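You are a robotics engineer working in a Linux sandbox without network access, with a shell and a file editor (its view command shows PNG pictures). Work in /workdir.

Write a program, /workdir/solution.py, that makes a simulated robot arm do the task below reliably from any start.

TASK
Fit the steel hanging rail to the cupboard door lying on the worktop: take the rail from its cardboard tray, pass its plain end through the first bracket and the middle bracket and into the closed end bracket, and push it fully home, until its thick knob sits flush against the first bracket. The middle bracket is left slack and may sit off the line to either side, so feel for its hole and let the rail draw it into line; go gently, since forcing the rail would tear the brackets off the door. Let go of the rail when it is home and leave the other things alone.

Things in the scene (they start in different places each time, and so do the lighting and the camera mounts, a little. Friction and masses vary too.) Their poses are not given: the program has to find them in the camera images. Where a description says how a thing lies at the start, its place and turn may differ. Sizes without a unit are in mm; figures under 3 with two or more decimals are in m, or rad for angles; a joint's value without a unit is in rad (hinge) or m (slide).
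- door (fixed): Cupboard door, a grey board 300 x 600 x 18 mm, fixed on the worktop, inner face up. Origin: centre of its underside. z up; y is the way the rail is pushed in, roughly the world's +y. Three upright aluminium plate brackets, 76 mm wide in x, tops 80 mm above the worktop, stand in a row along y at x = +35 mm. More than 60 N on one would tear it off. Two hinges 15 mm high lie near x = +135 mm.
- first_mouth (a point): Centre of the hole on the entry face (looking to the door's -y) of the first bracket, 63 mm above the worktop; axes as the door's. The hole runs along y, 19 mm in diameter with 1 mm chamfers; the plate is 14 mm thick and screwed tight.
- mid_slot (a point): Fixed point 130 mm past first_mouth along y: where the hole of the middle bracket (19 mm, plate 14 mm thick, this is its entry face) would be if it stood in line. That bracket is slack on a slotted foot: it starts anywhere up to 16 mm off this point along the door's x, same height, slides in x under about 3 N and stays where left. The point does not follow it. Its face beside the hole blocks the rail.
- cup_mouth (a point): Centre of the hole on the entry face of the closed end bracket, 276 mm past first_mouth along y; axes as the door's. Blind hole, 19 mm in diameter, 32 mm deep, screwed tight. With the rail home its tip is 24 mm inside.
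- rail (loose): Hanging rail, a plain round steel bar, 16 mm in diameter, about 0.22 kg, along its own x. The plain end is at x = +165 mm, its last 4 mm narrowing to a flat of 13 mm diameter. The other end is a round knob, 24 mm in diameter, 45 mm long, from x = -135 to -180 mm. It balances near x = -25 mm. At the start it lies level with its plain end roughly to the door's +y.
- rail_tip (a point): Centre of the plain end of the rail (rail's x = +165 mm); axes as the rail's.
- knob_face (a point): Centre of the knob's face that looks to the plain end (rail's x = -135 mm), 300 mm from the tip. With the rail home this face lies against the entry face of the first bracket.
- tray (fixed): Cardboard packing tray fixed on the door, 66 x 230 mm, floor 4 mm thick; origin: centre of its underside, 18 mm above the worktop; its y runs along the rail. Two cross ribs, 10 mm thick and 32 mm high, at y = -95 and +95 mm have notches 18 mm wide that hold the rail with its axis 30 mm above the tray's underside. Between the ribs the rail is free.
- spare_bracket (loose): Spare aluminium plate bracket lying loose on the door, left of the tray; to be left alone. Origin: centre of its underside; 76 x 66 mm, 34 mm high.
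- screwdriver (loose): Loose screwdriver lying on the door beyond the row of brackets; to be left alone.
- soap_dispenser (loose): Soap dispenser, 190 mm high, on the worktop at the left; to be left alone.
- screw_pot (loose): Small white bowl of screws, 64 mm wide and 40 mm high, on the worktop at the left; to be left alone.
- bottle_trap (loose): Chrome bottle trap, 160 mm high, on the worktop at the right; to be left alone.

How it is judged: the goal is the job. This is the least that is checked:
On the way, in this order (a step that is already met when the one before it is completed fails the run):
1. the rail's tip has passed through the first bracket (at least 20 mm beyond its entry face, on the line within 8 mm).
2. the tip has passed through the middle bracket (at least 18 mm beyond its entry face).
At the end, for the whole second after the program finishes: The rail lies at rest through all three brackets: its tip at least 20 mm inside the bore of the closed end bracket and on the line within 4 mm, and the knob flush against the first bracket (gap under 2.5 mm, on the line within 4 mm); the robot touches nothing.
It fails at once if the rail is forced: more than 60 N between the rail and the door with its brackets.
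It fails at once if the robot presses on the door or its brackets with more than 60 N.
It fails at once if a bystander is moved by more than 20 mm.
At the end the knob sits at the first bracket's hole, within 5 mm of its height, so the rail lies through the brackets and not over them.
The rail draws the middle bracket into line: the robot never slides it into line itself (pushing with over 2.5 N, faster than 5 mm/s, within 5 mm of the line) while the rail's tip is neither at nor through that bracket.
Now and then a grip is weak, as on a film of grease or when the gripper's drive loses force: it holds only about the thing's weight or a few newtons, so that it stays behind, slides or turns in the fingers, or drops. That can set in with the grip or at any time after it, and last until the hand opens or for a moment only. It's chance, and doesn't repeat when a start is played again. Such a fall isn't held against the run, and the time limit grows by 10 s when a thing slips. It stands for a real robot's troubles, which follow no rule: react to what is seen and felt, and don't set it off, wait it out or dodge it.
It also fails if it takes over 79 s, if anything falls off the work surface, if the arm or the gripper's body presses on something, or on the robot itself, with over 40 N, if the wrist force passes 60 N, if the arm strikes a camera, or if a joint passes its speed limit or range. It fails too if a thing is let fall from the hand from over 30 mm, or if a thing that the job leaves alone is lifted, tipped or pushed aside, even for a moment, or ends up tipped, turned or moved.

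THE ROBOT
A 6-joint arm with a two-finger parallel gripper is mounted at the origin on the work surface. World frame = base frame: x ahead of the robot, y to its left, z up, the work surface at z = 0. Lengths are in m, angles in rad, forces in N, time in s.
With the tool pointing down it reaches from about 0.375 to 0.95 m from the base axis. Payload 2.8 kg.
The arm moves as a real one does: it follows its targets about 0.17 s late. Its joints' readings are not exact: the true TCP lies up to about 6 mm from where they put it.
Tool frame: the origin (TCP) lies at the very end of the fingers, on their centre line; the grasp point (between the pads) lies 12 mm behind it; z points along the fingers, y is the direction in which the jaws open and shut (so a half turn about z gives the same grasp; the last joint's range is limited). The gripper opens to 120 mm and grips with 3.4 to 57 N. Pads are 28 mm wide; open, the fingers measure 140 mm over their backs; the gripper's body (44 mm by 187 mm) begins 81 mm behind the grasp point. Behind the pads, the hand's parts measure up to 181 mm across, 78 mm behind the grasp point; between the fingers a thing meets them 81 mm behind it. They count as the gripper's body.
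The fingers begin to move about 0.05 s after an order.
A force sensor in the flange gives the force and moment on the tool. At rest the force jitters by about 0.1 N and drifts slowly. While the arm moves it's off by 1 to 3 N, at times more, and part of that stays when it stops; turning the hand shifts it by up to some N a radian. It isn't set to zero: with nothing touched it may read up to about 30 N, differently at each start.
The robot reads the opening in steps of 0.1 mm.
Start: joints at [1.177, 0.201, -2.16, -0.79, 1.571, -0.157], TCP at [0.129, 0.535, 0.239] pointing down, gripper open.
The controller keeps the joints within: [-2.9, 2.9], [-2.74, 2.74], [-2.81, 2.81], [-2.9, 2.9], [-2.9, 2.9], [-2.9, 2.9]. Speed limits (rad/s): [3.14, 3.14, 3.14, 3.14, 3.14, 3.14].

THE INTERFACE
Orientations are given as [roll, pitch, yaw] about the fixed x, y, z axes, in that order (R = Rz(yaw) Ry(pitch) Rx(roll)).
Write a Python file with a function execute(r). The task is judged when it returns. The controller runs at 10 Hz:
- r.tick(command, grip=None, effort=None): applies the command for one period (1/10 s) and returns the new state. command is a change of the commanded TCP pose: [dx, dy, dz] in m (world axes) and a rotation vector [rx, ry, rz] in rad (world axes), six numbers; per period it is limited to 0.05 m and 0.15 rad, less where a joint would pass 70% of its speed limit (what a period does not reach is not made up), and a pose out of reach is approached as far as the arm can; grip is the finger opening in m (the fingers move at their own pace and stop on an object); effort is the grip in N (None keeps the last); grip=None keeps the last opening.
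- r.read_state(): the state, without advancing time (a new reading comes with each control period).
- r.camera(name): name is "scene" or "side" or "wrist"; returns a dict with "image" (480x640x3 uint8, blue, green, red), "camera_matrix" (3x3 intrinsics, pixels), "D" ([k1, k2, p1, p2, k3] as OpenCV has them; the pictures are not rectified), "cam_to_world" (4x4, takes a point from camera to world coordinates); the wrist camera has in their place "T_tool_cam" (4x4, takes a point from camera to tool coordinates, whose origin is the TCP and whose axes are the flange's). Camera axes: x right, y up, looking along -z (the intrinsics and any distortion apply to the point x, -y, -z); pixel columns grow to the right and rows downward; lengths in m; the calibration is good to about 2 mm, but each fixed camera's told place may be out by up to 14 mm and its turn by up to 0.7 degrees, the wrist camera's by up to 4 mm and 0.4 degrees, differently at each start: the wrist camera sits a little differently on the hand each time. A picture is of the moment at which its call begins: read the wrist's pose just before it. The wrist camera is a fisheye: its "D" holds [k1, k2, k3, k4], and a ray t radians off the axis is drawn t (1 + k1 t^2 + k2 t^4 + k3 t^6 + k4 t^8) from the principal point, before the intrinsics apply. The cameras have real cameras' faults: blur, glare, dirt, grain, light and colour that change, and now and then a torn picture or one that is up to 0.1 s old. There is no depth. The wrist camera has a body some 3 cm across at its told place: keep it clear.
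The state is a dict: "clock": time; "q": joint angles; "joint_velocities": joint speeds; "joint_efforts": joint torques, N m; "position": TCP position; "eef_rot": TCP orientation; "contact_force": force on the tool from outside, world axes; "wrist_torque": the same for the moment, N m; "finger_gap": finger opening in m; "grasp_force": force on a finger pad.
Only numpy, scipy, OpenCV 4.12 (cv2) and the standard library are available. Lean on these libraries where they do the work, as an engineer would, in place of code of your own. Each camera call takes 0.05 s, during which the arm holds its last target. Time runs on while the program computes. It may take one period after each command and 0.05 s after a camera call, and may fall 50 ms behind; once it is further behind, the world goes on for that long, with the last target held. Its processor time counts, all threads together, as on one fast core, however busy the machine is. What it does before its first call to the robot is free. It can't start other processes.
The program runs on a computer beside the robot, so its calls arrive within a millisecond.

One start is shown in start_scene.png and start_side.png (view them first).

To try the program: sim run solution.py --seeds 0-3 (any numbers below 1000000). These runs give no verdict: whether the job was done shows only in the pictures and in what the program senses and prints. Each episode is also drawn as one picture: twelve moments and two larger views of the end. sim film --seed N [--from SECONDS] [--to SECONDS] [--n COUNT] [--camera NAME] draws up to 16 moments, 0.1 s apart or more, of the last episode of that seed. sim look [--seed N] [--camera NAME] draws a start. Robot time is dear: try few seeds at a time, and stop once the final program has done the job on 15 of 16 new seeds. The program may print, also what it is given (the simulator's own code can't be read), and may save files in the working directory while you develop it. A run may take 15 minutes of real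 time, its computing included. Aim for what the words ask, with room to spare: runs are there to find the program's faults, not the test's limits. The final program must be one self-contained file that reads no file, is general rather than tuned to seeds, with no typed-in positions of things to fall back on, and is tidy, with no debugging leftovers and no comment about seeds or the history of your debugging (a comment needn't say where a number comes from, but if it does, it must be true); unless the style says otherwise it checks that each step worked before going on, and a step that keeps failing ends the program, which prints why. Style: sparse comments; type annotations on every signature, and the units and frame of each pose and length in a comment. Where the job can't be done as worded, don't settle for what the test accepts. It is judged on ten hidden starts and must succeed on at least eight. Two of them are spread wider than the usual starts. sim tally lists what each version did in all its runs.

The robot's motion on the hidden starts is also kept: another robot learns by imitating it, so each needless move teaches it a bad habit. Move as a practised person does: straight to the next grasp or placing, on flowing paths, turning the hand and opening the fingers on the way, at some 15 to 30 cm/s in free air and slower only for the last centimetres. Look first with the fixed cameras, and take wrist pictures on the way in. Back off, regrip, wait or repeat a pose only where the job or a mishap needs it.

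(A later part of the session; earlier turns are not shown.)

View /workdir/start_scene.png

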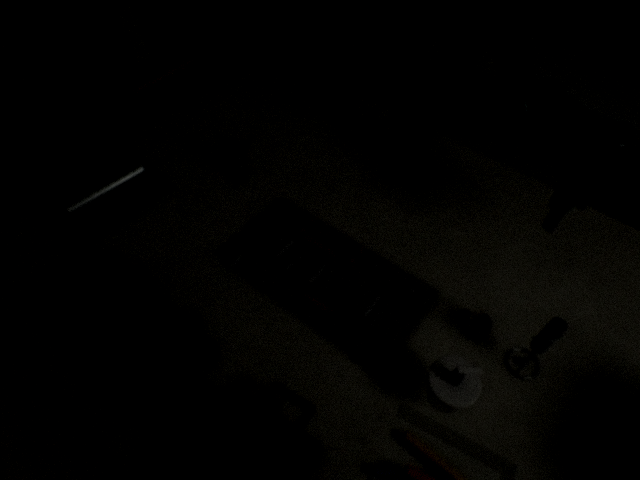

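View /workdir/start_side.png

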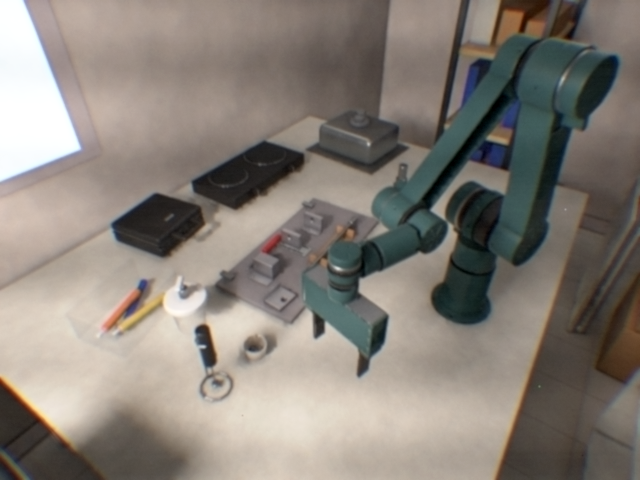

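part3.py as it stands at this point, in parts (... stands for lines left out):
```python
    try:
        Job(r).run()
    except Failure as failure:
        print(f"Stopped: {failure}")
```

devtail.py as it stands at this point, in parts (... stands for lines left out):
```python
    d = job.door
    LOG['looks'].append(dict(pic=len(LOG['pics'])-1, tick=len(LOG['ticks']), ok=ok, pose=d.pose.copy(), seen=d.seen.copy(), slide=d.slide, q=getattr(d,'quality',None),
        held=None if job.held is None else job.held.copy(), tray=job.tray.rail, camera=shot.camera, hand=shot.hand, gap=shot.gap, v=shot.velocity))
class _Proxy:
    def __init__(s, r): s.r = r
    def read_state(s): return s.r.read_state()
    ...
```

```bash
cd /workdir; python3 - <<'E'
s=open('part1.py').read()
s=s.replace("from collections.abc import Callable\n","from collections.abc import Callable, Iterator\n")
s=s.replace("from scipy.ndimage import gaussian_filter1d, maximum_filter, maximum_filter1d\n","from scipy.interpolate import BSpline\nfrom scipy.ndimage import gaussian_filter1d, maximum_filter, maximum_filter1d\n")
s=s.replace('''    """The job cannot go on."""
''','''    """The job cannot go on."""


class Slip(Exception):
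    """The rail is not held as it was gripped."""
''')
s=s.replace('''def grid(''','''def along(distance: float) -> Array:
    """A shift (m) along a rail's own axis."""
    return pose((distance, 0, 0))


def grid(''',1)
# rail outline: sides only
a=s.index("END_COUNT = 3");b=s.index("def tray_edges")
s=s[:a]+'''

def facing(rail: Array, eye: Array) -> tuple[Array, Array]:
    """Unit vectors square to the rail, towards the eye and across its view; rail frame."""
    up = apply(inverse(rail), eye) * (0, 1, 1)
    up /= np.linalg.norm(up)
    return up, np.array([0, -up[2], up[1]])


def rail_edges(rail: Array, eye: Array) -> Array:
    """Sides of the shaft, then of the knob, seen from the eye; in the frame both are given in, m."""
    up, across = facing(rail, eye)
    distance = apply(inverse(rail), eye) @ up
    edges = []
    for stations, radius in ((SHAFT_STATIONS, SHAFT_RADIUS), (KNOB_STATIONS, KNOB_RADIUS)):
        rise = radius / distance
        for side in (-1, 1):
            offset = radius * (rise * up + side * np.sqrt(1 - rise ** 2) * across)
            edges.append(chain(stations[:, None] * (1, 0, 0) + offset))
    return apply(rail, np.concatenate(edges))


'''+s[b:]
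a=s.index("@dataclass\nclass Shot");b=s.index("    def plan_view")
s=s[:a]+'''@dataclass
class Shot:
    """A picture and where it was taken; poses in the world frame until Door.update moves them to the door's."""

    image: Array
    matrix: Array  # intrinsics, px
    distortion: Array
    camera: Array  # pose
    hand: Array | None = None  # pose; None for a fixed camera
    gap: float = 0.0  # finger opening, m
    velocity: Array | None = None  # of the hand, world frame, m/s

    @property
    def eye(self) -> Array:
        return self.camera[:3, 3]

    def project(self, points: Array) -> Array:
        """Points (the shot's frame, m) to px."""
        local = (points - self.eye) @ self.camera[:3, :3] * (1, -1, -1)
        off_axis = np.hypot(local[..., 0], local[..., 1]) + 1e-12
        if self.hand is None:
            t = off_axis / np.maximum(local[..., 2], 1e-3)
        else:
            t = np.arctan2(off_axis, local[..., 2])
        scale = t * (1 + t * t * (self.distortion[0] + t * t * self.distortion[1])) / off_axis
        return local[..., :2] * scale[..., None] * self.matrix.diagonal()[:2] + self.matrix[:2, 2]

    def sample(self, pixels: Array) -> Array:
        return cv2.remap(self.image, pixels.astype(np.float32), None, cv2.INTER_LINEAR,
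                         borderMode=cv2.BORDER_REPLICATE)

    def moved(self, frame: Array) -> "Shot":
        """The same wrist picture with its poses in another frame, given as a pose in the present one."""
        return replace(self, camera=inverse(frame) @ self.camera, hand=inverse(frame) @ self.hand)

    def tinted(self) -> "Shot":
        """The same picture as redness against blueness, in which cardboard stands out."""
        blue, _, red = cv2.split(self.image + 6)
        return replace(self, image=100 + 100 * np.log(red / blue))

    def gleams(self, distance: float) -> "Shot":
        """The same picture as the strength (0 to 1) of upright highlights like a rail's at a distance, m."""
        grey = cv2.GaussianBlur(cv2.cvtColor(self.image, cv2.COLOR_BGR2GRAY), (3, 3), 0.6)
        flanks = []
        for width in (0.0045, 0.007):
            shift = max(2, round(width / distance * self.matrix[0, 0]))
            flanks.append(np.maximum(np.roll(grey, shift, 1), np.roll(grey, -shift, 1)))
        return replace(self, image=np.clip((grey - np.minimum(*flanks)) / (4 + 0.1 * grey), 0, 1))

    def shows(self, points: Array, boxes: Array) -> Array:
        """Which points a wrist picture shows past the gripper and some boxes; the shot's frame, m."""
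        pixels, to_hand = self.project(points), inverse(self.hand)
        inside = ((pixels > 6) & (pixels < np.array(self.image.shape[1::-1]) - 7)).all(1)
        behind_hand = shaded(apply(to_hand, points), apply(to_hand, self.eye), gripper_boxes(self.gap))
        return inside & ~behind_hand & ~shaded(points, self.eye, boxes)

    def shows_edges(self, edges: Array, boxes: Array) -> Array:
        length = np.linalg.norm(np.diff(self.project(edges), axis=1)[:, 0], axis=1)  # px
        return self.shows(edges.mean(1), boxes) & (length > 1)

'''+s[b:]
s=s.replace("of a frame (world pose), within","of a frame (a pose), within")
s=s.replace("# parameters -> segments in the world frame, m","# parameters -> segments in a shot's frame, m")
s=s.replace("""        along = pixels[:, 1] - pixels[:, 0]
        normal = along[:, ::-1] * (-1, 1) / (np.linalg.norm(along, axis=1, keepdims=True) + 1e-9)""","""        run = pixels[:, 1] - pixels[:, 0]
        normal = run[:, ::-1] * (-1, 1) / (np.linalg.norm(run, axis=1, keepdims=True) + 1e-9)""").replace("[:, None] * along[:, None]","[:, None] * run[:, None]")
s=s.replace('''def spot_tray(shot: Shot, door: Array) -> tuple[Array, float]:
    """Rough place (door frame) of a rail in the cardboard-coloured tray, and its score."""''','''def spot_tray(shot: Shot, door: Array) -> tuple[Array, float]:
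    """Rough place (door frame) of a rail in the cardboard tray, and its score; door is a pose in the shot's frame."""''')
a=s.index("class Door:")
s=s[:a]+'''# ---------------------------------------------------------------- estimates

class Door:
    """Running estimate of the door's pose and of the middle bracket's slide."""

    SLIDES = span(0.022, 0.00025)  # door's x, m
    ROUGH = spread(0.02, 0.02, 0.004, 0.005, 0.005, 0.03)  # shift (m) and turn (rad), door frame

    def __init__(self, rough: Array) -> None:
        self.pose = rough  # world frame
        self.covariance = self.ROUGH
        self.looks = 0
        self.last_eye: Array | None = None  # world frame, m
        self.votes = np.zeros(len(self.SLIDES))
        self.slide = 0.0  # middle bracket off the line along the door's x, m

    @property
    def boxes(self) -> Array:
        """The three brackets; door frame, m."""
        return np.array([bracket_box(0, PLATE), bracket_box(MID_DEPTH, PLATE, self.slide),
                         bracket_box(CUP_DEPTH, CUP)])

    def update(self, shot: Shot) -> Shot | None:
        """Fit the door to a wrist picture; that picture in the door frame, or None if it does not match."""
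        shown = shot.moved(self.pose).shows_edges(DOOR_EDGES, self.boxes)
        on_bracket = np.flatnonzero(shown) >= len(BOARD_EDGES)
        if on_bracket.sum() < 15:
            return None
        edges = DOOR_EDGES[shown]

        def placed(p: Array) -> Array:  # p: shift (m) and turn (rad) in the door frame, the picture's age (s)
            return pose(p[6] * shot.velocity) @ self.pose @ pose(p[:3], p[3:6])

        def model(p: Array) -> Array:
            return apply(placed(p), edges)

        travel = 0.0 if self.last_eye is None else np.linalg.norm(shot.eye - self.last_eye)
        drift = spread(1, 1, 1, 1, 1, 0.7) * (0.003 ** 2 * travel + 0.0002 ** 2)
        covariance = np.pad(self.covariance + drift, (0, 1))
        covariance[6, 6] = 0.035 ** 2
        origin = np.zeros(7)
        if self.looks:
            starts = [search(shot, model, origin, grid(*[[0]] * 6, np.linspace(0, 0.1, 11)), 14, 1)]
        else:
            starts = candidates(shot, model, grid(span(0.048, 0.006), span(0.048, 0.006), [0], [0], [0],
                                                  span(0.09, 0.018), [0]))
        if np.trace(self.covariance[:2, :2]) > 0.0015 ** 2:
            changes = grid(span(0.014, 0.002), span(0.018, 0.002), [0], [0], [0], span(0.024, 0.008), [0])
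            starts = [search(shot, model, start, changes, 12) for start in starts]
        fit = max((refine([(shot, model)], start, origin, covariance) for start in starts),
                  key=lambda f: f.match.mean())
        self.quality = fit.match[on_bracket].mean(), fit.match[~on_bracket].mean(), fit.params[6]
        if fit.match[on_bracket].mean() < 0.5:
            if self.looks < 3:
                self.looks, self.covariance = 0, self.ROUGH
            return None
        local = shot.moved(placed(fit.params))
        self.pose = placed(np.r_[fit.params[:6], 0])
        self.covariance, self.looks, self.last_eye = fit.covariance[:6, :6], self.looks + 1, shot.eye
        self.update_slide(local)
        return local

    def update_slide(self, shot: Shot) -> None:
        edges = MID_EDGES[shot.shows_edges(MID_EDGES + (self.slide, 0, 0), self.boxes)]
        edges = edges[np.abs(edges[:, 1, 0] - edges[:, 0, 0]) < 0.005]
        if len(edges) >= 4:
            contrast = Contrast(shot, lambda p: edges + (p[0], 0, 0), np.zeros(1), 22)
            self.votes = 0.7 * self.votes + len(edges) * contrast.scores(self.SLIDES[:, None])
            self.slide = float(self.SLIDES[gaussian_filter1d(self.votes, 3).argmax()])


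SHIFTS = span(0.12, 0.001)  # of a rail along its own axis, m


def lengthwise(shot: Shot, rail: Array, boxes: Array) -> tuple[Array, Array]:
    """For each of SHIFTS of a rail pose (the shot's frame): the evidence for it, and the share of it that gleams."""
    x = np.arange(KNOB_END + SHIFTS[0] - 0.004, TIP + SHIFTS[-1] + 0.0045, 0.001)
    axis = x[:, None] * (1, 0, 0)
    up, across = facing(rail, shot.eye)
    eye = apply(inverse(rail), shot.eye)
    boxes = boxes + [[-0.002, -0.012, 0], [0.002, 0.003, 0.002]]  # the bores gleam too

    def at(values: Array, station: float) -> Array:
        return np.interp(station + SHIFTS, x, values)

    shown = shot.shows(apply(rail, axis + 0.007 * up), boxes)
    spots = apply(rail, axis[:, None] + 0.007 * up + span(0.003, 0.001)[:, None] * across)
    gleam = shot.gleams(1.1 * eye @ up).sample(shot.project(spots)).max(1)
    lit, seen = (at(np.cumsum(v), TIP - 0.002) - at(np.cumsum(v), KNOB_END) for v in (gleam * shown, shown))
    evidence = 0.12 * (lit - 0.4 * seen)
    for station, radius, near in ((KNOB_END, KNOB_RADIUS, x < eye[0]), (KNOB_FACE, KNOB_RADIUS, x == x),
                                  (TIP, FLAT_RADIUS, x > eye[0])):
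        rim = axis + np.where(near, 0.95, -0.95)[:, None] * radius * up
        colour = shot.sample(shot.project(apply(rail, rim[:, None] + span(0.5, 0.25)[:, None] * radius * across)))
        slope = np.sqrt((np.gradient(colour, axis=0) ** 2).mean(2)).mean(1)
        ratio = slope / (2 + 0.03 * colour.mean((1, 2)))
        strength = ratio / (1 + ratio) * slope / (maximum_filter1d(slope, 9) + 1e-6)
        evidence += at(np.where(shot.shows(apply(rail, rim), boxes), 1.5 * strength, 0.4), station)
    return evidence, lit / np.maximum(seen, 30)


class Resting:
    """A rail at rest on a known line; how far along that line is taken from pictures (door frame)."""

    def __init__(self, base: Array, reach: float) -> None:
        self.base = base  # pose, door frame
        self.votes = -0.3 * np.abs(SHIFTS / reach) - 1e3 * (np.abs(SHIFTS) > reach)  # reach in m
        self.gleam = np.zeros(len(SHIFTS))
        self.looks = 0

    @property
    def best(self) -> int:
        return int(gaussian_filter1d(np.maximum(self.votes, self.votes.max() - 50), 1).argmax())

    @property
    def rail(self) -> Array:
        """Pose, door frame."""
        return self.base @ along(SHIFTS[self.best])

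    @property
    def confirmed(self) -> bool:
        return self.looks > 0 and self.gleam[self.best] / self.looks > 0.45

    def update(self, shot: Shot, door: Door) -> None:
        evidence, gleam = lengthwise(shot, self.base, door.boxes)
        self.votes += evidence
        self.gleam += gleam
        self.looks += 1


def moves(place: Array, lengthways: Any, sideways: Any, yaws: Any) -> Array:
    """Changes of a place: along and across the rail (m) and in yaw (rad), in all combinations."""
    steps, rail = grid(lengthways, sideways, yaws), rail_pose(place)
    return np.c_[steps[:, :2] @ rail[:3, :2].T, np.zeros(len(steps)), steps[:, 2]]


class InTray(Resting):
    """The rail in its tray; base is the pose of a rail centred there."""

    EDGES = tray_edges()
    OVER_FLOOR = np.flatnonzero(np.tile(np.abs(SHAFT_STATIONS[:-1] + 0.006) < 0.085, 2))

    def __init__(self, rough: Array) -> None:
        super().__init__(rough, 0.03)
        self.covariance = spread(0.01, 0.01, 1e-5, 1e-5, 0.05)  # of the place

    def outline(self, place: Array, eye: Array) -> Array:
        rail = rail_pose(place)
        return np.concatenate([apply(rail, self.EDGES), rail_edges(rail, eye)[self.OVER_FLOOR]])

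    def update(self, shot: Shot, door: Door) -> None:
        tracking = self.looks >= 2
        start, score = (place_of(self.base), 1.0) if tracking else spot_tray(shot, np.eye(4))
        shown = shot.shows_edges(self.outline(start, shot.eye), door.boxes)
        if score < 0.25 or shown.mean() < (0.4 if tracking else 0.75):
            return

        def model(place: Array) -> Array:
            return self.outline(place, shot.eye)[shown]

        views = [(shot.tinted(), model)]
        if tracking:
            views.append((shot, model))
        else:
            start = search(*views[0], start, moves(start, span(0.02, 0.002), span(0.01, 0.001), span(0.06, 0.01)), 14)
        fit = refine(views, start, start, self.covariance + spread(5e-4, 5e-4, 0, 0, 6e-3))
        if fit.match.mean() > 0.5:
            self.base = rail_pose(fit.params)
            if self.looks:
                self.covariance = fit.covariance
            super().update(shot, door)


class Loose(Resting):
    """A rail lying anywhere near a guessed pose, found by its highlight in pictures from two sides."""

    def __init__(self, shots: list[Shot], guess: Array, door: Door) -> None:
        gleams = [shot.gleams(shot.eye[2]) for shot in shots]
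        options = []
        for first in (gleams[0], gleams[-1]):
            for ends in self.streaks(first, guess):
                option = Resting(self.triangulate(ends, first.eye, gleams, door), 0.12)
                for shot in shots:
                    option.update(shot, door)
                options.append(option)
        self.first = place_of(max(options, key=lambda option: option.votes.max()).rail)
        super().__init__(rail_pose(self.first), 0.015)
        self.shots: list[Shot] = []
        for shot in shots:
            self.update(shot, door)

    @staticmethod
    def streaks(gleam: Shot, guess: Array) -> Iterator[Array]:
        """The strongest long streaks, each as two points on a plane just over the door; door frame, m."""
        step, yaws = 0.002, span(0.7, 0.014)
        frame = pose((*guess[:2, 3], 0.03), (0, 0, place_of(guess)[4] - np.pi / 2))
        view = gleam.plan_view(frame, (0.24, 0.34), step)
        stack = np.array([cv2.blur(turned(view, yaw), (2, 151))[90:-90:4] for yaw in yaws])
        for _ in range(3):
            yaw, row, column = np.unravel_index(stack.argmax(), stack.shape)
            stack[max(yaw - 6, 0):yaw + 7, :, max(column - 5, 0):column + 6] = 0
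            streak = frame @ cell_pose((yaw, 90 + 4 * row, column), (0, *view.shape), yaws, step)
            yield apply(streak, [(0, -0.15, 0), (0, 0.15, 0)])

    @staticmethod
    def triangulate(ends: Array, eye: Array, gleams: list[Shot], door: Door) -> Array:
        """The rail pose, on the eye's rays through two points, that gleams most in all pictures; door frame."""
        heights = grid(*[np.arange(0.004, 0.105, 0.002)] * 2)
        lines = eye + (ends - eye) * ((heights - eye[2]) / (ends[:, 2] - eye[2]))[..., None]
        points = lines[:, :1] + np.linspace(0, 1, 24)[:, None] * (lines[:, 1:] - lines[:, :1])
        back, front = lines[sum(g.sample(g.project(points)).sum(1) for g in gleams).argmax()]
        run = front - back
        return rail_pose(np.r_[(back + front) / 2, -np.arcsin(run[2] / np.linalg.norm(run)),
                               np.arctan2(run[1], run[0])])

    def update(self, shot: Shot, door: Door) -> None:
        self.shots.append(shot)
        if len(self.shots) >= 3:
            anchor = rail_pose(self.first)

            def view(s: Shot) -> tuple[Shot, Model]:
                shown = s.shows_edges(rail_edges(anchor, s.eye), door.boxes)
                return s, lambda p: rail_edges(anchor @ rail_pose(np.r_[0, p]), s.eye)[shown]

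            views = [view(s) for s in self.shots[:3] + self.shots[3:][-3:]]
            fit = refine(views, place_of(inverse(anchor) @ self.base)[1:], np.zeros(4),
                         spread(0.002, 0.004, 0.03, 0.01), (3,))
            self.base = anchor @ rail_pose(np.r_[0, fit.params])
        super().update(shot, door)
'''
a=s.index("def bracket_boxes");b=s.index("def bracket_edges");s=s[:a]+s[b:]
open('part1.py','w').write(s)
E
cat > part2.py <<'E'


# ---------------------------------------------------------------- arm

PERIOD, LAG = 0.1, 0.165  # s
ACCELERATION = 0.55  # m/s^2
TURN_LENGTH = 0.25  # m of path that one radian of turn counts for

Course = Callable[[float], Array]  # progress from 0 to 1 -> pose


def difference(start: Array, end: Array) -> Array:
    """Shift (m) and rotation vector (rad) from one pose to another, in their parent frame."""
    return np.r_[end[:3, 3] - start[:3, 3], cv2.Rodrigues(end[:3, :3] @ start[:3, :3].T)[0].ravel()]


def spline(controls: list[Array], progress: float) -> Array:
    """A pose on the smooth curve from the first control pose to the last, cutting the corners between."""
    degree = min(2, len(controls) - 1)
    knots = np.r_[[0] * degree, np.linspace(0, 1, len(controls) - degree + 1), [1] * degree]
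    offsets = [difference(controls[-1], control) for control in controls]
    offset = BSpline.construct_fast(knots, np.array(offsets), degree)(progress)
    out = pose(turn=offset[3:]) @ controls[-1]
    out[:3, 3] = controls[-1][:3, 3] + offset[:3]
    return out


def schedule(course: Course, limit: Callable[[float], float], first: float, last: float) -> Array:
    """Progress at each tick along a course; limit, first and last are speeds, m/s."""
    progress = np.linspace(0, 1, 81)
    poses = [course(u) for u in progress]
    steps = np.array([difference(a, b) for a, b in zip(poses, poses[1:])]) * np.repeat([1, TURN_LENGTH], 3)
    lengths = np.linalg.norm(steps, axis=1) + 1e-7
    bends = np.linalg.norm(np.diff(steps / lengths[:, None], axis=0), axis=1) / lengths[1:] + 1e-6
    speeds = np.r_[first, np.minimum([limit(u) for u in progress[1:-1]], np.sqrt(ACCELERATION / bends)), last]
    for i in range(len(lengths)):
        speeds[i + 1] = min(speeds[i + 1], np.sqrt(speeds[i] ** 2 + 2 * ACCELERATION * lengths[i]))
    for i in reversed(range(len(lengths))):
        speeds[i] = min(speeds[i], np.sqrt(speeds[i + 1] ** 2 + 1.6 * ACCELERATION * lengths[i]))
    times = np.r_[0, np.cumsum(2 * lengths / (speeds[1:] + speeds[:-1] + 1e-6))]
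    return np.interp(np.linspace(0, times[-1], max(1, round(times[-1] / PERIOD)) + 1), times, progress)


class Arm:
    def __init__(self, robot: Any) -> None:
        self.robot = robot
        self.state = robot.read_state()
        self.target = self.hand  # pose, world frame
        self.step = np.zeros(6)  # of the target in the last tick; world frame, m and rad
        self.velocity = np.zeros(3)  # as measured; world frame, m/s
        self.times, self.path = [self.state["clock"]], [np.zeros(6)]  # the steps summed
        self.loads = [np.r_[self.state["contact_force"], self.state["wrist_torque"]]]
        self.zero = self.loads[0]
        self.mount = np.zeros(3)  # wrist camera off its told place; hand frame, m

    @property
    def hand(self) -> Array:
        """Measured pose, world frame."""
        return pose(self.state["position"], Rotation.from_euler("xyz", self.state["eef_rot"]).as_rotvec()) @ FLIP

    @property
    def gap(self) -> float:
        return self.state["finger_gap"]

    @property
    def load(self) -> Array:
        """Force (N) and moment (N m) on the hand since the last tare; world frame."""
        return self.loads[-1] - self.zero

    def tare(self) -> None:
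        self.zero = np.median(self.loads[-5:], axis=0)

    def tick(self, step: Array, grip: float | None = None, effort: float | None = None, trim: bool = False) -> None:
        """Move the target by a step (world frame; m, rad); trim also works off the arm's steady error."""
        before, command = self.state, step.copy()
        if trim:
            path = np.array(self.path[-8:])
            behind = path[-1] - [np.interp(before["clock"] - LAG, self.times[-8:], column) for column in path.T]
            gain = 0.2 / (1 + (np.linalg.norm(step[:3]) / 0.02) ** 2)
            command += gain * (difference(self.hand, self.target) - behind)
        self.state = self.robot.tick(command, grip, effort)
        self.target[:3, :3] = pose(turn=step[3:])[:3, :3] @ self.target[:3, :3]
        self.target[:3, 3] += step[:3]
        self.step = step
        self.velocity = (self.state["position"] - before["position"]) / (self.state["clock"] - before["clock"])
        self.times += [self.state["clock"] - PERIOD + 1e-6, self.state["clock"]]
        self.path += [self.path[-1], self.path[-1] + step]
        self.loads.append(np.r_[self.state["contact_force"], self.state["wrist_torque"]])

    def sweep(self, course: Course, speed: float | Callable[[float], float], last: float = 0.0,
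              grip: float | None = None, light: bool = False) -> Iterator[float]:
        """Follow a course of hand poses (world frame) that may shift meanwhile; yields progress after each tick.

        Speeds in m/s. With light set, contact is expected and the arm yields to it instead of trimming."""
        limit = speed if callable(speed) else lambda _: speed
        plan = schedule(course, limit, np.linalg.norm(self.step[:3]) / PERIOD, last)
        for count, (start, end) in enumerate(zip(plan, plan[1:])):
            here = course(start)
            catch_up = max(0.3, 1 / (len(plan) - 1 - count)) if last == 0 else 0.3
            step = difference(here, course(end)) + catch_up * difference(self.target, here)
            self.tick(step, grip, trim=not light or np.linalg.norm(self.load[:3]) < 4)
            yield float(end)

    def brake(self) -> None:
        while np.linalg.norm(self.step[:3]) > 0.008:
            self.tick(self.step * (1 - 0.008 / np.linalg.norm(self.step[:3])))
        self.step = np.zeros(6)

    def give_way(self, grip: float | None = None) -> None:
        """Stop pressing: take the target back to where the hand is."""
        self.tick(np.r_[self.hand[:3, 3] - self.target[:3, 3], 0, 0, 0], grip)
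        self.step = np.zeros(6)

    def work_fingers(self, gap: float, effort: float | None = None) -> None:
        """Drive the fingers to a gap (m) until they are nearly there or stop."""
        for count in range(20):
            before = self.gap
            self.tick(np.zeros(6), gap, effort)
            if abs(self.gap - gap) < 0.006 or (count and abs(self.gap - before) < 0.0005):
                break

    def fixed_shot(self, name: str) -> Shot:
        picture = self.robot.camera(name)
        return Shot(picture["image"].astype(np.float32), picture["camera_matrix"], picture["D"],
                    picture["cam_to_world"])

    def wrist_shot(self) -> Shot:
        self.state = self.robot.read_state()
        picture, hand = self.robot.camera("wrist"), self.hand
        return Shot(picture["image"].astype(np.float32), picture["camera_matrix"], picture["D"],
                    hand @ pose(self.mount) @ FLIP @ picture["T_tool_cam"], hand, self.gap, self.velocity)
E
cat > part3.py <<'E'


# ---------------------------------------------------------------- the job

OPEN = 0.044  # finger gap, m
GRIP, LIGHT_GRIP = 35.0, 10.0  # N
PAD_HEIGHT = 0.015  # of the rail's axis up the fingers; hand frame, m
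KNOB_GRASP = -0.161  # rail's x, m
PAD_STIFFNESS = 50.0  # against the rail's yaw in the fingers, N m/rad
FAST, CARRY, SLIDE, FEEL, SEAT = 0.30, 0.25, 0.11, 0.03, 0.02  # m/s
BLOCKED, OVERLOAD = 8.0, 20.0  # N
CLEAR_Z = 0.105  # height at which the rail clears the brackets; door frame, m
# Tip depths (m): where threading starts, where the fingers at the balance point near the first bracket.
START_DEPTH, HANDOVER_DEPTH = -0.012, 0.165
REST_PITCH = -0.02  # of a rail hanging knob down in two holes, rad
# Tip offsets tried in turn at a hole's face; door's x and z, m.
PROBES = 0.004 * np.array([(0, 1), (0, -1), (1, 0), (-1, 0), (0, 2), (0, -2), (1, 1), (-1, -1), (1, -1), (-1, 1),
                           (2, 0), (-2, 0), (0, 3), (0, -3)])


def threaded(depth: float, slide: float = 0.0, pitch: float = 0.0) -> Array:
    """Rail pose (door frame) through the first hole: tip at depth (m), aimed at a middle bracket's slide (m)."""
    yaw = np.pi / 2 - np.arctan2(slide, MID_DEPTH - PLATE / 4)
    return rail_pose(np.array([LINE_X, MOUTH_Y + PLATE / 2, LINE_Z, pitch, yaw])) @ along(depth - PLATE / 2 - TIP)


def hanging(depth: float, slide: float) -> Array:
    """Pose (door frame) of a rail let go in the first two holes; depth and slide in m."""
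    return pose((0, 0, -0.0013)) @ threaded(depth, slide, REST_PITCH * (1 - ease(depth, 0.19, 0.20)))


def depth_of(rail: Array) -> float:
    """How far (m) the tip of a rail (door frame) is past the first bracket's entry face."""
    return float(apply(rail, (TIP, 0, 0))[1] - MOUTH_Y)


def passes(rail: Array, depth: float, slide: float) -> bool:
    """Whether a rail (door frame) has its tip in or past the hole at a depth and slide, m."""
    crossing = apply(rail, (TIP + (depth - depth_of(rail)) / rail[1, 0], 0, 0))
    return depth_of(rail) > depth + 0.002 and np.hypot(crossing[0] - LINE_X - slide, crossing[2] - LINE_Z) < 0.008


def ease(value: float, start: float, end: float) -> float:
    t = np.clip((value - start) / (end - start), 0, 1)
    return float(t * t * (3 - 2 * t))


def raised(frame: Array, height: float) -> Array:
    """A pose moved to a height (m) in its parent frame."""
    return pose((0, 0, height - frame[2, 3])) @ frame


def levelled(rail: Array) -> Array:
    return rail_pose(place_of(rail) * (1, 1, 1, 0, 1))


class Job:
    def __init__(self, robot: Any) -> None:
        self.arm = arm = Arm(robot)
        fixed = [arm.fixed_shot(name) for name in ("scene", "side")]
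        arm.mount = mount_error(arm.wrist_shot())
        rough, score = spot_door(fixed)
        if score < 0.2:
            raise Failure("the fixed cameras do not show the door")
        self.door = Door(rough)
        self.tray = InTray(rail_pose(max((spot_tray(shot, rough) for shot in fixed), key=lambda s: s[1])[0]))
        self.resting: Resting | None = self.tray  # the rail while it is not held
        self.held: Array | None = None  # rail pose while it is held, hand frame
        self.held_gap = 0.0  # m
        self.doubts = 0  # pictures in a row that show the rail shifted in the hand
        self.ticks = 0
        print('rough', rough[:2, 3], score, place_of(self.tray.base), arm.mount)

    # ------------------------------------------------------------ sensing

    @property
    def hand(self) -> Array:
        """Target pose of the hand, door frame."""
        return inverse(self.door.pose) @ self.arm.target

    @property
    def felt(self) -> Array:
        """Pose (door frame) of the held rail by the joint readings."""
        return inverse(self.door.pose) @ self.arm.hand @ self.held

    def look(self) -> Shot | None:
        """Take a wrist picture and update all estimates; the picture in the door frame, if it was usable."""
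        self.ticks = 0
        taken = self.arm.wrist_shot()
        shot = self.door.update(taken)
        if shot and self.resting:
            self.resting.update(shot, self.door)
        DBG(self, taken, shot)
        if shot and self.held is not None:
            evidence, _ = lengthwise(shot, shot.hand @ self.held, self.door.boxes)
            shifted = evidence.max() - evidence[np.abs(SHIFTS) < 0.0045].max()
            self.doubts = self.doubts + 1 if shifted > 0.7 else 0
            if self.doubts >= 2:
                raise Slip("it has shifted in the fingers")
        return shot

    def watch(self, every: int = 3) -> None:
        """After a tick: check the grip, and look every so many ticks."""
        if self.held is not None and abs(self.arm.gap - self.held_gap) > 0.003:
            raise Slip("the fingers have lost it")
        self.ticks += 1
        if self.ticks >= every or self.doubts:
            self.look()

    def floor_under(self, hand: Array) -> float:
        """Height of the highest known surface under the open fingers of a hand pose; door frame, m."""
        spots = apply(hand, grid(span(0.018, 0.006), [-0.034, -0.022, -0.008, 0.008, 0.022, 0.034], [0]))
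        in_tray = np.abs(apply(inverse(self.tray.base), spots))
        over_tray = (in_tray[:, 0] < 0.117) & (in_tray[:, 1] < 0.035)
        low, high = self.door.boxes[:, 0, :2], self.door.boxes[:, 1, :2]
        surfaces = ((PLATE_TOP, ((spots[:, None, :2] > low) & (spots[:, None, :2] < high)).all(2)),
                    (RIB_TOP, over_tray & (np.abs(in_tray[:, 0] - 0.095) < 0.007)), (TRAY_FLOOR, over_tray),
                    (DOOR_TOP, (np.abs(spots[:, :2]) < DOOR_HALF + 0.002).all(1)))
        return next((height for height, under in surfaces if under.any()), 0.0)

    # ------------------------------------------------------------ moving the empty hand

    def glide(self, controls: Callable[[], list[Array]], speed: float, grip: float | None = None) -> Iterator[float]:
        """Sweep from here along control poses of the hand (door frame) that may shift meanwhile."""
        start = self.arm.target.copy()
        return self.arm.sweep(lambda u: spline([start] + [self.door.pose @ c for c in controls()], u), speed, grip=grip)

    def grasp_pose(self, station: float) -> Array:
        """Hand pose (door frame) to grip the resting rail at its x (m), with the fingers clear of what is below."""
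        on_axis = self.resting.rail @ along(station)
        room = on_axis[2, 3] - self.floor_under(on_axis) - 0.003
        return on_axis @ pose((0, 0, -np.clip(room, 0.004, PAD_HEIGHT)))

    def fly_to_tray(self) -> None:
        """Arc over to the tray and down round the rail, fixing door and rail on the way in."""
        start = self.hand

        def controls() -> list[Array]:
            grasp = self.tray.rail @ pose((BALANCE, 0, -PAD_HEIGHT))
            halfway = self.door.pose @ raised(spline([start, grasp], 0.45), 0.24)
            halfway[:2, 3] *= max(1, 0.42 / np.linalg.norm(halfway[:2, 3]))  # clear of the base axis
            return [inverse(self.door.pose) @ halfway, raised(grasp, 0.22), grasp]

        for progress in self.glide(controls, FAST, OPEN):
            if progress > 0.35:
                self.watch(2 if self.tray.looks >= 2 else 1)
            if self.hand[2, 3] < 0.13 and self.tray.looks < 2:
                self.arm.brake()
                self.search_tray()
                self.descend(BALANCE)
                break

    def search_tray(self) -> None:
        for back in (0.0, 0.05, 0.10, -0.05):  # along the rail, m
            over = raised(self.tray.base @ along(BALANCE - back), 0.19)
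            for _ in self.glide(lambda: [over], CARRY):
                self.watch(2)
            for _ in range(3):
                self.arm.tick(np.zeros(6))
                self.look()
                if self.tray.looks >= 3:
                    return
        raise Failure("the wrist camera does not find the door and the rail in its tray")

    def descend(self, station: float) -> None:
        """Bring the open fingers down round the resting rail at its x, m."""
        top = max(self.hand[2, 3], 0.11) if self.hand[2, 3] > CLEAR_Z else self.hand[2, 3]
        self.arm.tare()
        for progress in self.glide(lambda: [raised(self.grasp_pose(station), top), self.grasp_pose(station)],
                                   0.15, OPEN):
            if self.arm.load[2] > BLOCKED:
                self.arm.give_way()
                break
            self.watch()

    def grip(self, diameter: float) -> None:
        """Close on the resting rail where it has a diameter (m), and note how it sits in the hand."""
        arm = self.arm
        MARK('close')
        for _ in range(2):
            arm.tick(np.zeros(6), trim=True)
        arm.tare()
        arm.work_fingers(0, GRIP)
        self.look()
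        place = place_of(inverse(arm.hand) @ self.door.pose @ self.resting.rail)
        self.held, self.held_gap, self.doubts = rail_pose(place * (1, 0, 1, 1, 0)), arm.gap, 0
        self.resting = None
        print('held', place, arm.gap)
        if abs(arm.gap - diameter) > 0.003:
            raise Slip("the fingers did not close on it")
        if arm.state["grasp_force"] < GRIP / 2:
            raise Slip("the grip is weak")

    def let_go(self) -> None:
        MARK('open')
        self.arm.work_fingers(OPEN, GRIP)
        self.held, self.doubts = None, 0
        if self.arm.gap < OPEN - 0.01:
            raise Failure("the fingers do not open")

    # ------------------------------------------------------------ moving the rail

    def carry(self, controls: list[Array], speed: float, last: float = 0.0) -> None:
        """Take the held rail from here along control poses (door frame); speeds in m/s."""
        controls = [self.hand @ self.held] + controls
        for _ in self.arm.sweep(lambda u: self.door.pose @ spline(controls, u) @ inverse(self.held), speed, last):
            if np.linalg.norm(self.arm.load[:3]) > OVERLOAD:
                self.arm.give_way()
                raise Slip("it has caught on something")
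            self.watch()

    def bring_to_mouth(self, from_tray: bool) -> None:
        MARK('carry')
        rail = self.hand @ self.held
        if from_tray:
            lifted = raised(rail, LINE_Z + 0.008)
            aside = min(apply(rail, (TIP, 0, 0))[0] - LINE_X + 0.035, -0.075)  # of the line, m
            way = [lifted, lifted @ along(-0.05), pose((aside, 0, 0.006)) @ threaded(0.03),
                   pose((-0.07, 0, 0.003)) @ threaded(-0.028)]
        elif depth_of(rail) < -0.02:
            way = [raised(levelled(rail), LINE_Z + 0.01)]
        else:
            lifted = raised(levelled(rail), max(CLEAR_Z, rail[2, 3] + 0.03))
            way = [lifted, raised(lifted @ along(-0.02), lifted[2, 3] + 0.005), raised(threaded(-0.035), CLEAR_Z)]
        self.carry(way + [threaded(-0.036), threaded(START_DEPTH)], CARRY, FEEL)

    def feed(self, course: Course, end: float, last: float = 0.0, flex: bool = False) -> float | None:
        """Push the rail to a depth (m) on a course of poses by depth (door frame); the depth if it is blocked."""
        arm, start, bend = self.arm, depth_of(self.hand @ self.held), 0.0

        def depth(progress: float) -> float:
            return start + progress * (end - start)

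        def limit(progress: float) -> float:
            if depth(progress) > HOME_DEPTH - 0.003:
                return SEAT
            return FEEL if min(abs(depth(progress) - face - 0.002) for face in (0, MID_DEPTH, CUP_DEPTH)) < 0.005 \
                else SLIDE

        def hand(progress: float) -> Array:
            return self.door.pose @ course(depth(progress)) @ inverse(pose(turn=(0, 0, bend)) @ self.held)

        for _ in arm.sweep(hand, limit, last, light=True):
            if flex:
                bend += 0.6 * (np.clip(arm.load[5] / PAD_STIFFNESS, -0.015, 0.015) - bend)
            if self.pressing():
                return depth_of(self.felt)
            self.watch()
        for _ in range(3 if end > HOME_DEPTH else 1):
            arm.tick(np.zeros(6))
            if self.pressing():
                return depth_of(self.felt)
        return None

    def pressing(self) -> bool:
        force = self.arm.load[:3]
        return -force @ self.door.pose[:3, 1] > BLOCKED or np.linalg.norm(force) > OVERLOAD

    def back_off(self, depth: float) -> None:
        """Draw the rail 7 mm back from where it was blocked at a depth (m), and look again."""
        print('blocked', depth, self.arm.load)
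        MARK('blocked')
        self.arm.give_way()
        self.carry([self.hand @ self.held @ along(depth - 0.007 - depth_of(self.hand @ self.held))], SLIDE)
        self.door.votes *= 0.3
        self.look()

    def thread(self) -> None:
        """Pass the tip through the first hole, swing it to the middle bracket's hole and through that."""
        MARK('thread')
        gripped, miss, slide = self.held, np.zeros(2), 0.0  # miss: aim off the middle hole; door's x and z, m
        probes = [iter(PROBES), iter(PROBES[np.argsort(np.abs(PROBES[:, 1]), kind="stable")[[0, 1]]].tolist()
                                     + PROBES[np.abs(PROBES[:, 1]) > 0].tolist())]
        reach = TIP + gripped[0, 3]  # from the fingers to the tip, m

        def course(depth: float) -> Array:
            nonlocal slide
            if depth_of(self.felt) < MID_DEPTH - 0.005:
                slide = self.door.slide - np.clip(self.door.slide, -0.001, 0.001)
            swing = ease(depth, 0.016, 0.105)
            return threaded(depth, swing * (slide + miss[0]), -swing * miss[1] / MID_DEPTH)

        self.arm.tare()
        while (depth := self.feed(course, min(HANDOVER_DEPTH, reach - 0.025))) is not None:
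            at_middle = depth > MID_DEPTH / 2
            self.back_off(depth)
            probe = next(probes[at_middle], None)
            if probe is None:
                raise Slip(f"the tip does not find the {'middle' if at_middle else 'first'} hole")
            if at_middle:
                miss = np.array(probe)
            else:
                self.held = pose(turn=(0, probe[1] / reach, probe[0] / reach)) @ gripped
            self.carry([course(depth - 0.007)], FEEL)
        depth = depth_of(self.felt)
        self.let_go()
        self.resting = Resting(hanging(depth, slide), 0.04)

    def push_home(self) -> bool:
        """By the knob, draw the middle bracket into line and seat the rail; whether it was felt to seat."""
        MARK('push')
        rail = self.hand @ self.held
        start, pitch, slide = depth_of(rail), place_of(rail)[3], self.door.slide
        miss = np.zeros(2)  # aim off the end hole; door's x and z, m
        toward_line = -1 if slide > 0 else 1
        probes = iter(0.003 * np.array([(toward_line, 0), (0, 1), (0, -1), (-toward_line, 0), (2 * toward_line, 0)]))

        def course(depth: float) -> Array:
            left = 1 - ease(depth, start, max(start + 0.005, min(start + 0.07, CUP_DEPTH - 0.015)))
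            aim = miss * MID_DEPTH / CUP_DEPTH
            return pose((0, 0, -0.0006)) @ threaded(depth, left * slide + aim[0], left * pitch - aim[1] / MID_DEPTH)

        while (depth := self.feed(course, HOME_DEPTH + 0.007, SEAT, True)) is not None and depth < HOME_DEPTH - 0.006:
            self.back_off(depth)
            miss = next(probes, None)
            if miss is None:
                raise Slip("the tip does not find the end hole")
            self.carry([course(depth - 0.007)], FEEL)
        print('seat', depth, self.arm.load)
        self.arm.give_way(OPEN)
        self.let_go()
        self.resting = Resting(hanging(HOME_DEPTH, 0), 0.06)
        return depth is not None

    # ------------------------------------------------------------ mishaps

    def set_down(self) -> None:
        """Lower a slipping rail until it is borne, so that it does not fall when let go."""
        arm, hand = self.arm, self.hand
        lowest = raised(hand, min(hand[2, 3], self.floor_under(hand) + 0.003))
        arm.tick(np.zeros(6), 0, LIGHT_GRIP)
        arm.tare()
        for _ in self.glide(lambda: [lowest], 0.05):
            if arm.load[2] > 5 or arm.gap < SHAFT_RADIUS:
                break
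        arm.give_way()

    def survey(self, guess: Array) -> Loose:
        """Find the rail near a guessed pose (door frame) by looking down on it from two sides."""
        MARK('survey')
        self.resting = None
        over = raised(levelled(guess) @ along(BALANCE - 0.04), 0.17)
        left, right = over @ pose((0, 0.03, 0)), over @ pose((0, -0.11, 0))
        shots = []
        for way in ([raised(self.hand, 0.15), left], [over @ pose((0, -0.04, 0))], [right]):
            for _ in self.glide(lambda: way, CARRY, OPEN):
                pass
            for _ in range(4):
                self.arm.tick(np.zeros(6))
                if shot := self.look():
                    shots.append(shot)
                    break
        if len(shots) < 3:
            raise Failure("the wrist camera has lost the door")
        return Loose(shots, guess, self.door)

    def recover(self, slip: Slip) -> None:
        """Let go of a rail that has slipped, and find out where it lies."""
        print(f"Taking the rail again: {slip}")
        MARK('recover')
        self.arm.brake()
        guess, by_knob = self.felt, self.held[0, 3] > 0.1
        if not by_knob and self.arm.gap > SHAFT_RADIUS and guess[2, 3] > TRAY_AXIS + 0.003:
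            self.set_down()
        self.let_go()
        if by_knob:
            self.door.votes *= 0
            self.look()
            self.resting = Resting(hanging(depth_of(guess) - 0.02, self.door.slide), 0.08)
        else:
            self.resting = Resting(self.tray.base, 0.06)
        self.look()
        if not self.resting.confirmed:
            self.resting = self.survey(guess)

    # ------------------------------------------------------------ the steps in order

    def take_knob(self) -> None:
        def grasp() -> Array:
            return levelled(self.resting.rail @ along(KNOB_GRASP)) @ pose((0, 0, -PAD_HEIGHT))

        top = self.hand[2, 3]
        for _ in self.glide(lambda: [raised(grasp(), top), grasp()] if top > PLATE_TOP else [grasp()], CARRY, OPEN):
            self.watch()

    def run(self) -> None:
        self.fly_to_tray()
        in_place = True
        for _ in range(9):
            rail = self.resting.rail
            print('rail', type(self.resting).__name__, place_of(rail), depth_of(rail), self.resting.gleam[self.resting.best] / max(1, self.resting.looks))
            try:
                if not self.resting.confirmed and self.resting.looks:
                    self.resting, in_place = self.survey(rail), False
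                elif passes(rail, 0, 0) and passes(rail, MID_DEPTH, self.door.slide):
                    self.take_knob()
                    if not self.resting.confirmed:
                        continue
                    self.grip(2 * KNOB_RADIUS)
                    seated = self.push_home()
                    self.look()
                    print('home?', depth_of(self.resting.rail))
                    if seated and depth_of(self.resting.rail) > HOME_DEPTH - 0.004:
                        for _ in self.glide(lambda: [raised(self.hand, 0.125)], CARRY):
                            pass
                        return
                else:
                    if not in_place:
                        self.descend(self.free_station())
                    in_place, from_tray = False, not isinstance(self.resting, Loose)
                    self.grip(2 * SHAFT_RADIUS)
                    if passes(rail, 0, 0):
                        depth = min(depth_of(rail), MID_DEPTH - 0.02)
                        self.carry([rail @ along(depth - depth_of(rail)), threaded(depth)], SLIDE)
                    else:
                        self.bring_to_mouth(from_tray)
                    self.thread()
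            except Slip as slip:
                self.recover(slip)
        raise Failure("the rail is not home after repeated tries")

    def free_station(self) -> float:
        """The resting rail's x (m) nearest its balance point where the fingers get well round it."""
        def cost(station: float) -> float:
            on_axis = self.resting.rail @ along(station)
            return abs(station - BALANCE) + 20 * max(0, 0.009 - on_axis[2, 3] + self.floor_under(on_axis))

        return min(BALANCE + np.arange(-0.05, 0.016, 0.005), key=cost)


def execute(r: Any) -> None:
    try:
        Job(r).run()
    except Failure as failure:
        print(f"Stopped: {failure}")
E
sed -i 's/^TRAY_FLOOR, TRAY_AXIS = 0.022, 0.048/TRAY_FLOOR, TRAY_AXIS, RIB_TOP = 0.022, 0.048, 0.050/; s/floor, rib = TRAY_FLOOR - TRAY_AXIS, 0.002/floor, rib = TRAY_FLOOR - TRAY_AXIS, RIB_TOP - TRAY_AXIS/' part1.py
python3 - <<'E'
s=open('devtail.py').read()
a=s.index("def DBG");b=s.index("class _Proxy")
s=s[:a]+'''def DBG(job, shot, local):
    d = job.door; R = job.resting
    LOG['looks'].append(dict(pic=len(LOG['pics'])-1, tick=len(LOG['ticks']), ok=local is not None, pose=d.pose.copy(), local=None if local is None else (local.camera, local.hand), slide=d.slide, q=getattr(d,'quality',(0,0,0)),
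        held=None if job.held is None else job.held.copy(), tray=job.tray.rail, rest=None if R is None else (R.rail, R.looks, R.gleam[R.best]/max(1,R.looks)), camera=shot.camera, hand=shot.hand, gap=shot.gap, v=shot.velocity))
'''+s[b:]
open('devtail.py','w').write(s)
s=open('show.py').read()
s=s.replace("'tray',place_of(l['tray'])[[0,1,4]]*1e3)","'rest',l['rest'] and (place_of(l['rest'][0])*1e3,l['rest'][1],round(float(l['rest'][2]),2)))")
open('show.py','w').write(s)
E
cat > mk.sh <<'E'
cat part1.py part2.py part3.py devtail.py $1 > dev.py
E
sh mk.sh
cat > replay.py <<'E'
# offline: feed logged wrist pictures through Door/InTray/lengthwise
import sys,pickle,time,numpy as np
from ov import *
np.set_printoptions(precision=1,suppress=True,linewidth=200,floatmode='fixed')
L=pickle.load(open(f'data/run_{sys.argv[1]}.pkl','rb'))
fx=[Shot(c['image'].astype(np.float32),c['camera_matrix'],c['D'],c['cam_to_world']) for c in L['pics'][:2]]
D,sc=spot_door(fx);door=Door(D);tray=InTray(rail_pose(spot_tray(fx[0],D)[0]))
for l in L['looks']:
    sh=shot_of(L,l);t=time.process_time();loc=door.update(sh);t1=time.process_time();msg=''
    held=l['held'] is not None and not np.allclose(l['held'],np.eye(4))
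    if loc and not held and L['pics'][l['pic']]['s']['clock']<5: tray.update(loc,door);msg=f"tray {place_of(tray.rail)*1e3} {tray.looks} {tray.gleam[tray.best]/max(1,tray.looks):.2f}"
    if loc and held:
        e,g=lengthwise(loc,loc.hand@l['held'],door.boxes);msg=f"held shift {SHIFTS[e.argmax()]*1e3:.0f} margin {e.max()-e[abs(SHIFTS)<.0045].max():.2f} vs8 {e[abs(SHIFTS)<.0045].max()-e[abs(SHIFTS)>.009].max():.2f} gleam {g[120]:.2f}"
    print(f"{L['pics'][l['pic']]['s']['clock']:.2f}",loc is not None,np.array(door.quality)*100,msg,f'{(t1-t)*1e3:.0f} {(time.process_time()-t1)*1e3:.0f}ms')
E
export OMP_NUM_THREADS=1 OPENBLAS_NUM_THREADS=1; python3 replay.py 10694;python3 replay.py 10712
```

```text
1.80 True [75.9 81.6  1.1] tray [ -81.3  -47.0   48.0   -0.0 1630.8] 0 0.00 17 11ms
1.95 True [81.6 80.3  0.5] tray [ -81.3  -47.0   48.0   -0.0 1630.8] 0 0.00 6 11ms
2.10 True [82.5 79.7  0.9] tray [ -81.3  -47.0   48.0   -0.0 1630.8] 0 0.00 7 10ms
2.25 True [73.1 79.2  1.0] tray [ -81.3  -47.0   48.0   -0.0 1630.8] 0 0.00 7 10ms
2.40 True [67.7 80.9  1.1] tray [ -83.1  -50.2   48.0   -0.0 1590.3] 1 0.99 7 29ms
2.55 True [68.9 82.6  1.1] tray [ -83.1  -49.0   48.0   -0.0 1589.5] 2 0.99 7 27ms
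2.70 True [71.0 82.2  0.8] tray [ -83.1  -49.6   48.0    0.0 1588.9] 3 0.99 8 14ms
2.85 True [71.1 83.1  0.7] tray [ -83.2  -49.9   48.0    0.0 1587.7] 4 0.99 8 11ms
3.10 True [71.2 84.6  1.4] tray [ -83.4  -50.0   48.0    0.0 1588.4] 5 0.99 8 14ms
3.35 True [69.6 84.7  1.0] tray [ -83.1  -50.2   48.0    0.0 1591.6] 6 0.99 4 11ms
3.60 True [69.5 85.3  0.6] tray [ -82.9  -50.4   48.0    0.0 1593.8] 7 0.99 5 13ms
3.85 True [66.8 85.1  0.5] tray [ -82.7  -50.7   48.0    0.0 1593.9] 8 0.99 4 11ms
4.50 True [70.0 84.9  0.0] tray [ -83.0  -51.1   48.0    0.0 1595.8] 9 1.00 4 13ms
4.95 True [71.2 82.3  0.7] held shift 1 margin 0.00 vs8 0.28 gleam 1.00 4 6ms
5.30 True [72.7 85.1  0.5] held shift 0 margin 0.00 vs8 0.24 gleam 0.99 4 6ms
5.65 True [66.0 84.2  0.5] held shift -1 margin 0.00 vs8 1.10 gleam 1.00 5 6ms
6.00 True [58.9 84.9  0.5] held shift 0 margin 0.00 vs8 1.23 gleam 1.00 5 5ms
6.45 True [59.9 74.6  0.3] held shift 0 margin 0.00 vs8 0.91 gleam 1.00 4 6ms
6.80 True [58.9 84.2  0.7] held shift 0 margin 0.00 vs8 1.01 gleam 0.99 4 6ms
7.45 True [62.6 84.3 -0.7] held shift 1 margin 0.00 vs8 0.29 gleam 1.00 4 6ms
7.80 True [66.0 83.3 -0.7] held shift 59 margin 0.40 vs8 -0.40 gleam 1.00 4 6ms
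8.15 True [71.1 83.5 -1.4] held shift 36 margin 0.89 vs8 -0.89 gleam 1.00 4 6ms
8.50 True [72.3 84.8 -0.4] held shift 57 margin 1.00 vs8 -1.00 gleam 1.00 4 5ms
8.85 True [70.9 85.2 -0.1] held shift 1 margin 0.00 vs8 0.19 gleam 1.00 4 6ms
9.20 True [73.9 85.4 -0.6] held shift 1 margin 0.00 vs8 0.39 gleam 1.00 4 6ms
9.55 True [71.0 85.5 -0.9] held shift 3 margin 0.00 vs8 0.15 gleam 1.00 4 6ms
9.90 True [68.6 86.1 -0.8] held shift 0 margin 0.00 vs8 0.77 gleam 1.00 4 6ms
10.25 True [77.4 86.1 -1.6] held shift -5 margin 0.25 vs8 0.00 gleam 0.98 4 6ms
10.60 True [73.4 86.0 -2.1] held shift -14 margin 0.57 vs8 -0.57 gleam 0.99 4 6ms
10.95 True [74.0 86.1 -1.0] held shift -22 margin 0.42 vs8 -0.42 gleam 0.99 4 6ms
11.30 True [68.5 85.5 -0.7] held shift -40 margin 0.19 vs8 -0.19 gleam 1.00 4 6ms
11.95 True [69.9 85.3  1.0] held shift 8 margin 1.28 vs8 -1.07 gleam 1.00 4 6ms
12.30 True [56.0 85.7  0.4] held shift 66 margin 2.21 vs8 -2.21 gleam 1.00 4 6ms
12.65 True [72.6 79.9  0.2] held shift 120 margin 6.09 vs8 -6.09 gleam 1.00 4 6ms
12.80 True [72.4 83.2 -0.6] held shift 87 margin 6.92 vs8 -6.92 gleam 0.94 4 6ms
13.25 True [78.5 85.9 -0.0] held shift 1 margin 0.00 vs8 1.01 gleam 1.00 4 6ms
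13.60 True [76.2 85.8  1.1] held shift 0 margin 0.00 vs8 1.04 gleam 1.00 4 6ms
13.95 True [74.3 79.9  0.1] held shift 0 margin 0.00 vs8 1.38 gleam 1.00 4 5ms
14.30 True [69.1 84.6 -0.7] held shift 3 margin 0.00 vs8 0.91 gleam 1.00 4 5ms
14.65 True [63.8 86.4 -0.5] held shift 0 margin 0.00 vs8 1.29 gleam 0.99 4 5ms
15.00 True [67.1 86.3 -1.5] held shift 0 margin 0.00 vs8 1.50 gleam 0.99 4 5ms
15.35 True [60.9 86.2 -2.3] held shift 0 margin 0.00 vs8 0.66 gleam 1.00 4 5ms
15.90 True [64.0 85.3  0.7] held shift -120 margin 3.51 vs8 -3.51 gleam 0.58 4 5ms
16.65 True [69.7 83.4  0.5] held shift 105 margin 3.46 vs8 -3.46 gleam 0.46 4 5ms
2.20 True [76.8 81.3 -2.1] tray [ -92.5   11.6   48.0   -0.0 1510.8] 0 0.00 17 11ms
2.35 True [76.3 81.6  1.5] tray [ -92.5   11.6   48.0   -0.0 1510.8] 0 0.00 7 11ms
2.50 True [76.5 83.2 -1.6] tray [ -92.5   11.6   48.0   -0.0 1510.8] 0 0.00 7 11ms
2.65 True [80.9 81.5 -0.7] tray [ -92.5   11.6   48.0   -0.0 1510.8] 0 0.00 7 11ms
2.80 True [78.5 79.3 -0.4] tray [ -87.5  -25.1   48.0    0.0 1534.5] 1 0.99 8 32ms
2.95 True [75.5 79.8 -0.5] tray [ -86.7  -26.1   48.0   -0.0 1525.1] 2 0.99 8 29ms
3.10 True [75.5 78.1 -0.4] tray [ -86.7  -25.4   48.0   -0.0 1526.1] 3 0.99 7 15ms
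3.25 True [73.0 78.7 -0.5] tray [ -86.2  -25.1   48.0   -0.0 1527.9] 4 0.99 8 13ms
3.50 True [70.9 77.9 -0.5] tray [ -85.4  -24.9   48.0   -0.0 1528.8] 5 1.00 8 14ms
3.75 True [74.1 81.7 -0.4] tray [ -84.7  -24.6   48.0   -0.0 1533.0] 6 1.00 4 14ms
4.00 True [72.9 82.7 -0.3] tray [ -84.4  -24.4   48.0   -0.0 1534.0] 7 1.00 4 14ms
4.25 True [72.8 81.8 -0.0] tray [ -84.4  -25.6   48.0   -0.0 1535.2] 8 1.00 4 14ms
4.90 True [73.4 81.9  0.2] tray [ -84.3  -25.8   48.0   -0.0 1532.5] 9 1.00 4 15ms
5.35 True [73.9 78.9  0.8] held shift 0 margin 0.00 vs8 0.46 gleam 1.00 4 7ms
5.70 True [75.5 82.9  5.0] held shift 2 margin 0.00 vs8 1.15 gleam 1.00 5 8ms
6.05 True [73.2 82.5  0.6] held shift -1 margin 0.00 vs8 0.80 gleam 1.00 5 7ms
6.40 True [70.3 83.6  0.6] held shift -1 margin 0.00 vs8 1.22 gleam 1.00 5 8ms
6.75 True [60.4 73.0  0.4] held shift -1 margin 0.00 vs8 0.37 gleam 1.00 5 7ms
7.20 True [61.3 79.2  6.8] held shift -1 margin 0.00 vs8 1.10 gleam 1.00 5 8ms
7.55 True [68.9 83.9  0.3] held shift -1 margin 0.00 vs8 1.21 gleam 1.00 4 7ms
8.00 True [69.0 84.8 -1.0] held shift 11 margin 0.03 vs8 -0.03 gleam 1.00 4 7ms
8.35 True [65.7 84.8 -0.6] held shift -10 margin 0.15 vs8 -0.15 gleam 1.00 4 7ms
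8.70 True [72.2 85.2 -0.8] held shift -15 margin 0.47 vs8 -0.47 gleam 1.00 4 8ms
9.05 True [67.5 84.9  0.2] held shift -23 margin 0.50 vs8 -0.50 gleam 1.00 4 7ms
9.40 True [73.7 84.8  0.3] held shift 0 margin 0.00 vs8 0.70 gleam 1.00 4 7ms
9.75 True [77.0 84.1 -0.1] held shift 0 margin 0.00 vs8 0.08 gleam 1.00 4 7ms
10.10 True [80.6 84.3 -0.6] held shift 1 margin 0.00 vs8 0.45 gleam 1.00 4 7ms
10.45 True [74.0 81.5 -0.9] held shift 0 margin 0.00 vs8 0.25 gleam 1.00 4 7ms
10.80 True [78.2 83.3 -1.8] held shift -5 margin 0.18 vs8 0.00 gleam 1.00 4 8ms
11.15 True [82.3 83.2 -1.9] held shift -14 margin 0.65 vs8 -0.65 gleam 1.00 4 7ms
11.50 True [77.0 83.0 -1.2] held shift -22 margin 0.45 vs8 -0.45 gleam 1.00 4 8ms
11.85 True [76.5 83.9 -0.6] held shift -40 margin 0.25 vs8 -0.25 gleam 1.00 4 7ms
12.50 True [75.1 83.1  0.6] held shift 4 margin 0.00 vs8 0.76 gleam 1.00 4 8ms
12.85 True [59.8 81.3  0.4] held shift 67 margin 2.33 vs8 -2.33 gleam 1.00 4 7ms
13.20 True [75.1 83.3 -0.0] held shift 118 margin 6.19 vs8 -6.19 gleam 1.00 4 7ms
13.35 True [74.9 84.0 -0.9] held shift 85 margin 6.78 vs8 -6.78 gleam 0.96 4 7ms
13.80 True [76.4 84.9 -0.0] held shift 0 margin 0.00 vs8 1.37 gleam 1.00 4 8ms
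14.15 True [77.6 83.4  0.1] held shift -2 margin 0.00 vs8 1.81 gleam 1.00 4 7ms
14.50 True [75.8 84.0  0.3] held shift -2 margin 0.00 vs8 2.65 gleam 1.00 4 8ms
14.85 True [70.1 83.1 -0.4] held shift -2 margin 0.00 vs8 2.51 gleam 1.00 4 7ms
15.20 True [71.8 85.7 -0.4] held shift -2 margin 0.00 vs8 2.26 gleam 1.00 4 8ms
15.55 True [71.4 85.8  2.1] held shift -2 margin 0.00 vs8 2.05 gleam 1.00 4 7ms
15.90 True [65.8 85.8 -2.6] held shift -2 margin 0.00 vs8 1.44 gleam 1.00 4 8ms
16.25 True [68.1 83.4 -1.5] held shift -2 margin 0.00 vs8 1.26 gleam 1.00 4 7ms
16.60 True [69.5 85.2 -1.2] held shift -1 margin 0.00 vs8 0.60 gleam 1.00 4 8ms
16.95 True [74.4 83.4 -0.8] held shift 0 margin 0.00 vs8 0.52 gleam 1.00 4 7ms
17.30 True [73.3 84.4 -0.9] held shift 0 margin 0.00 vs8 0.51 gleam 1.00 4 8ms
17.95 True [66.4 83.9  0.0] held shift 0 margin 0.00 vs8 0.58 gleam 1.00 4 7ms
18.70 True [72.3 84.7  0.6] held shift -85 margin 4.40 vs8 -4.40 gleam 0.43 5 8ms
```

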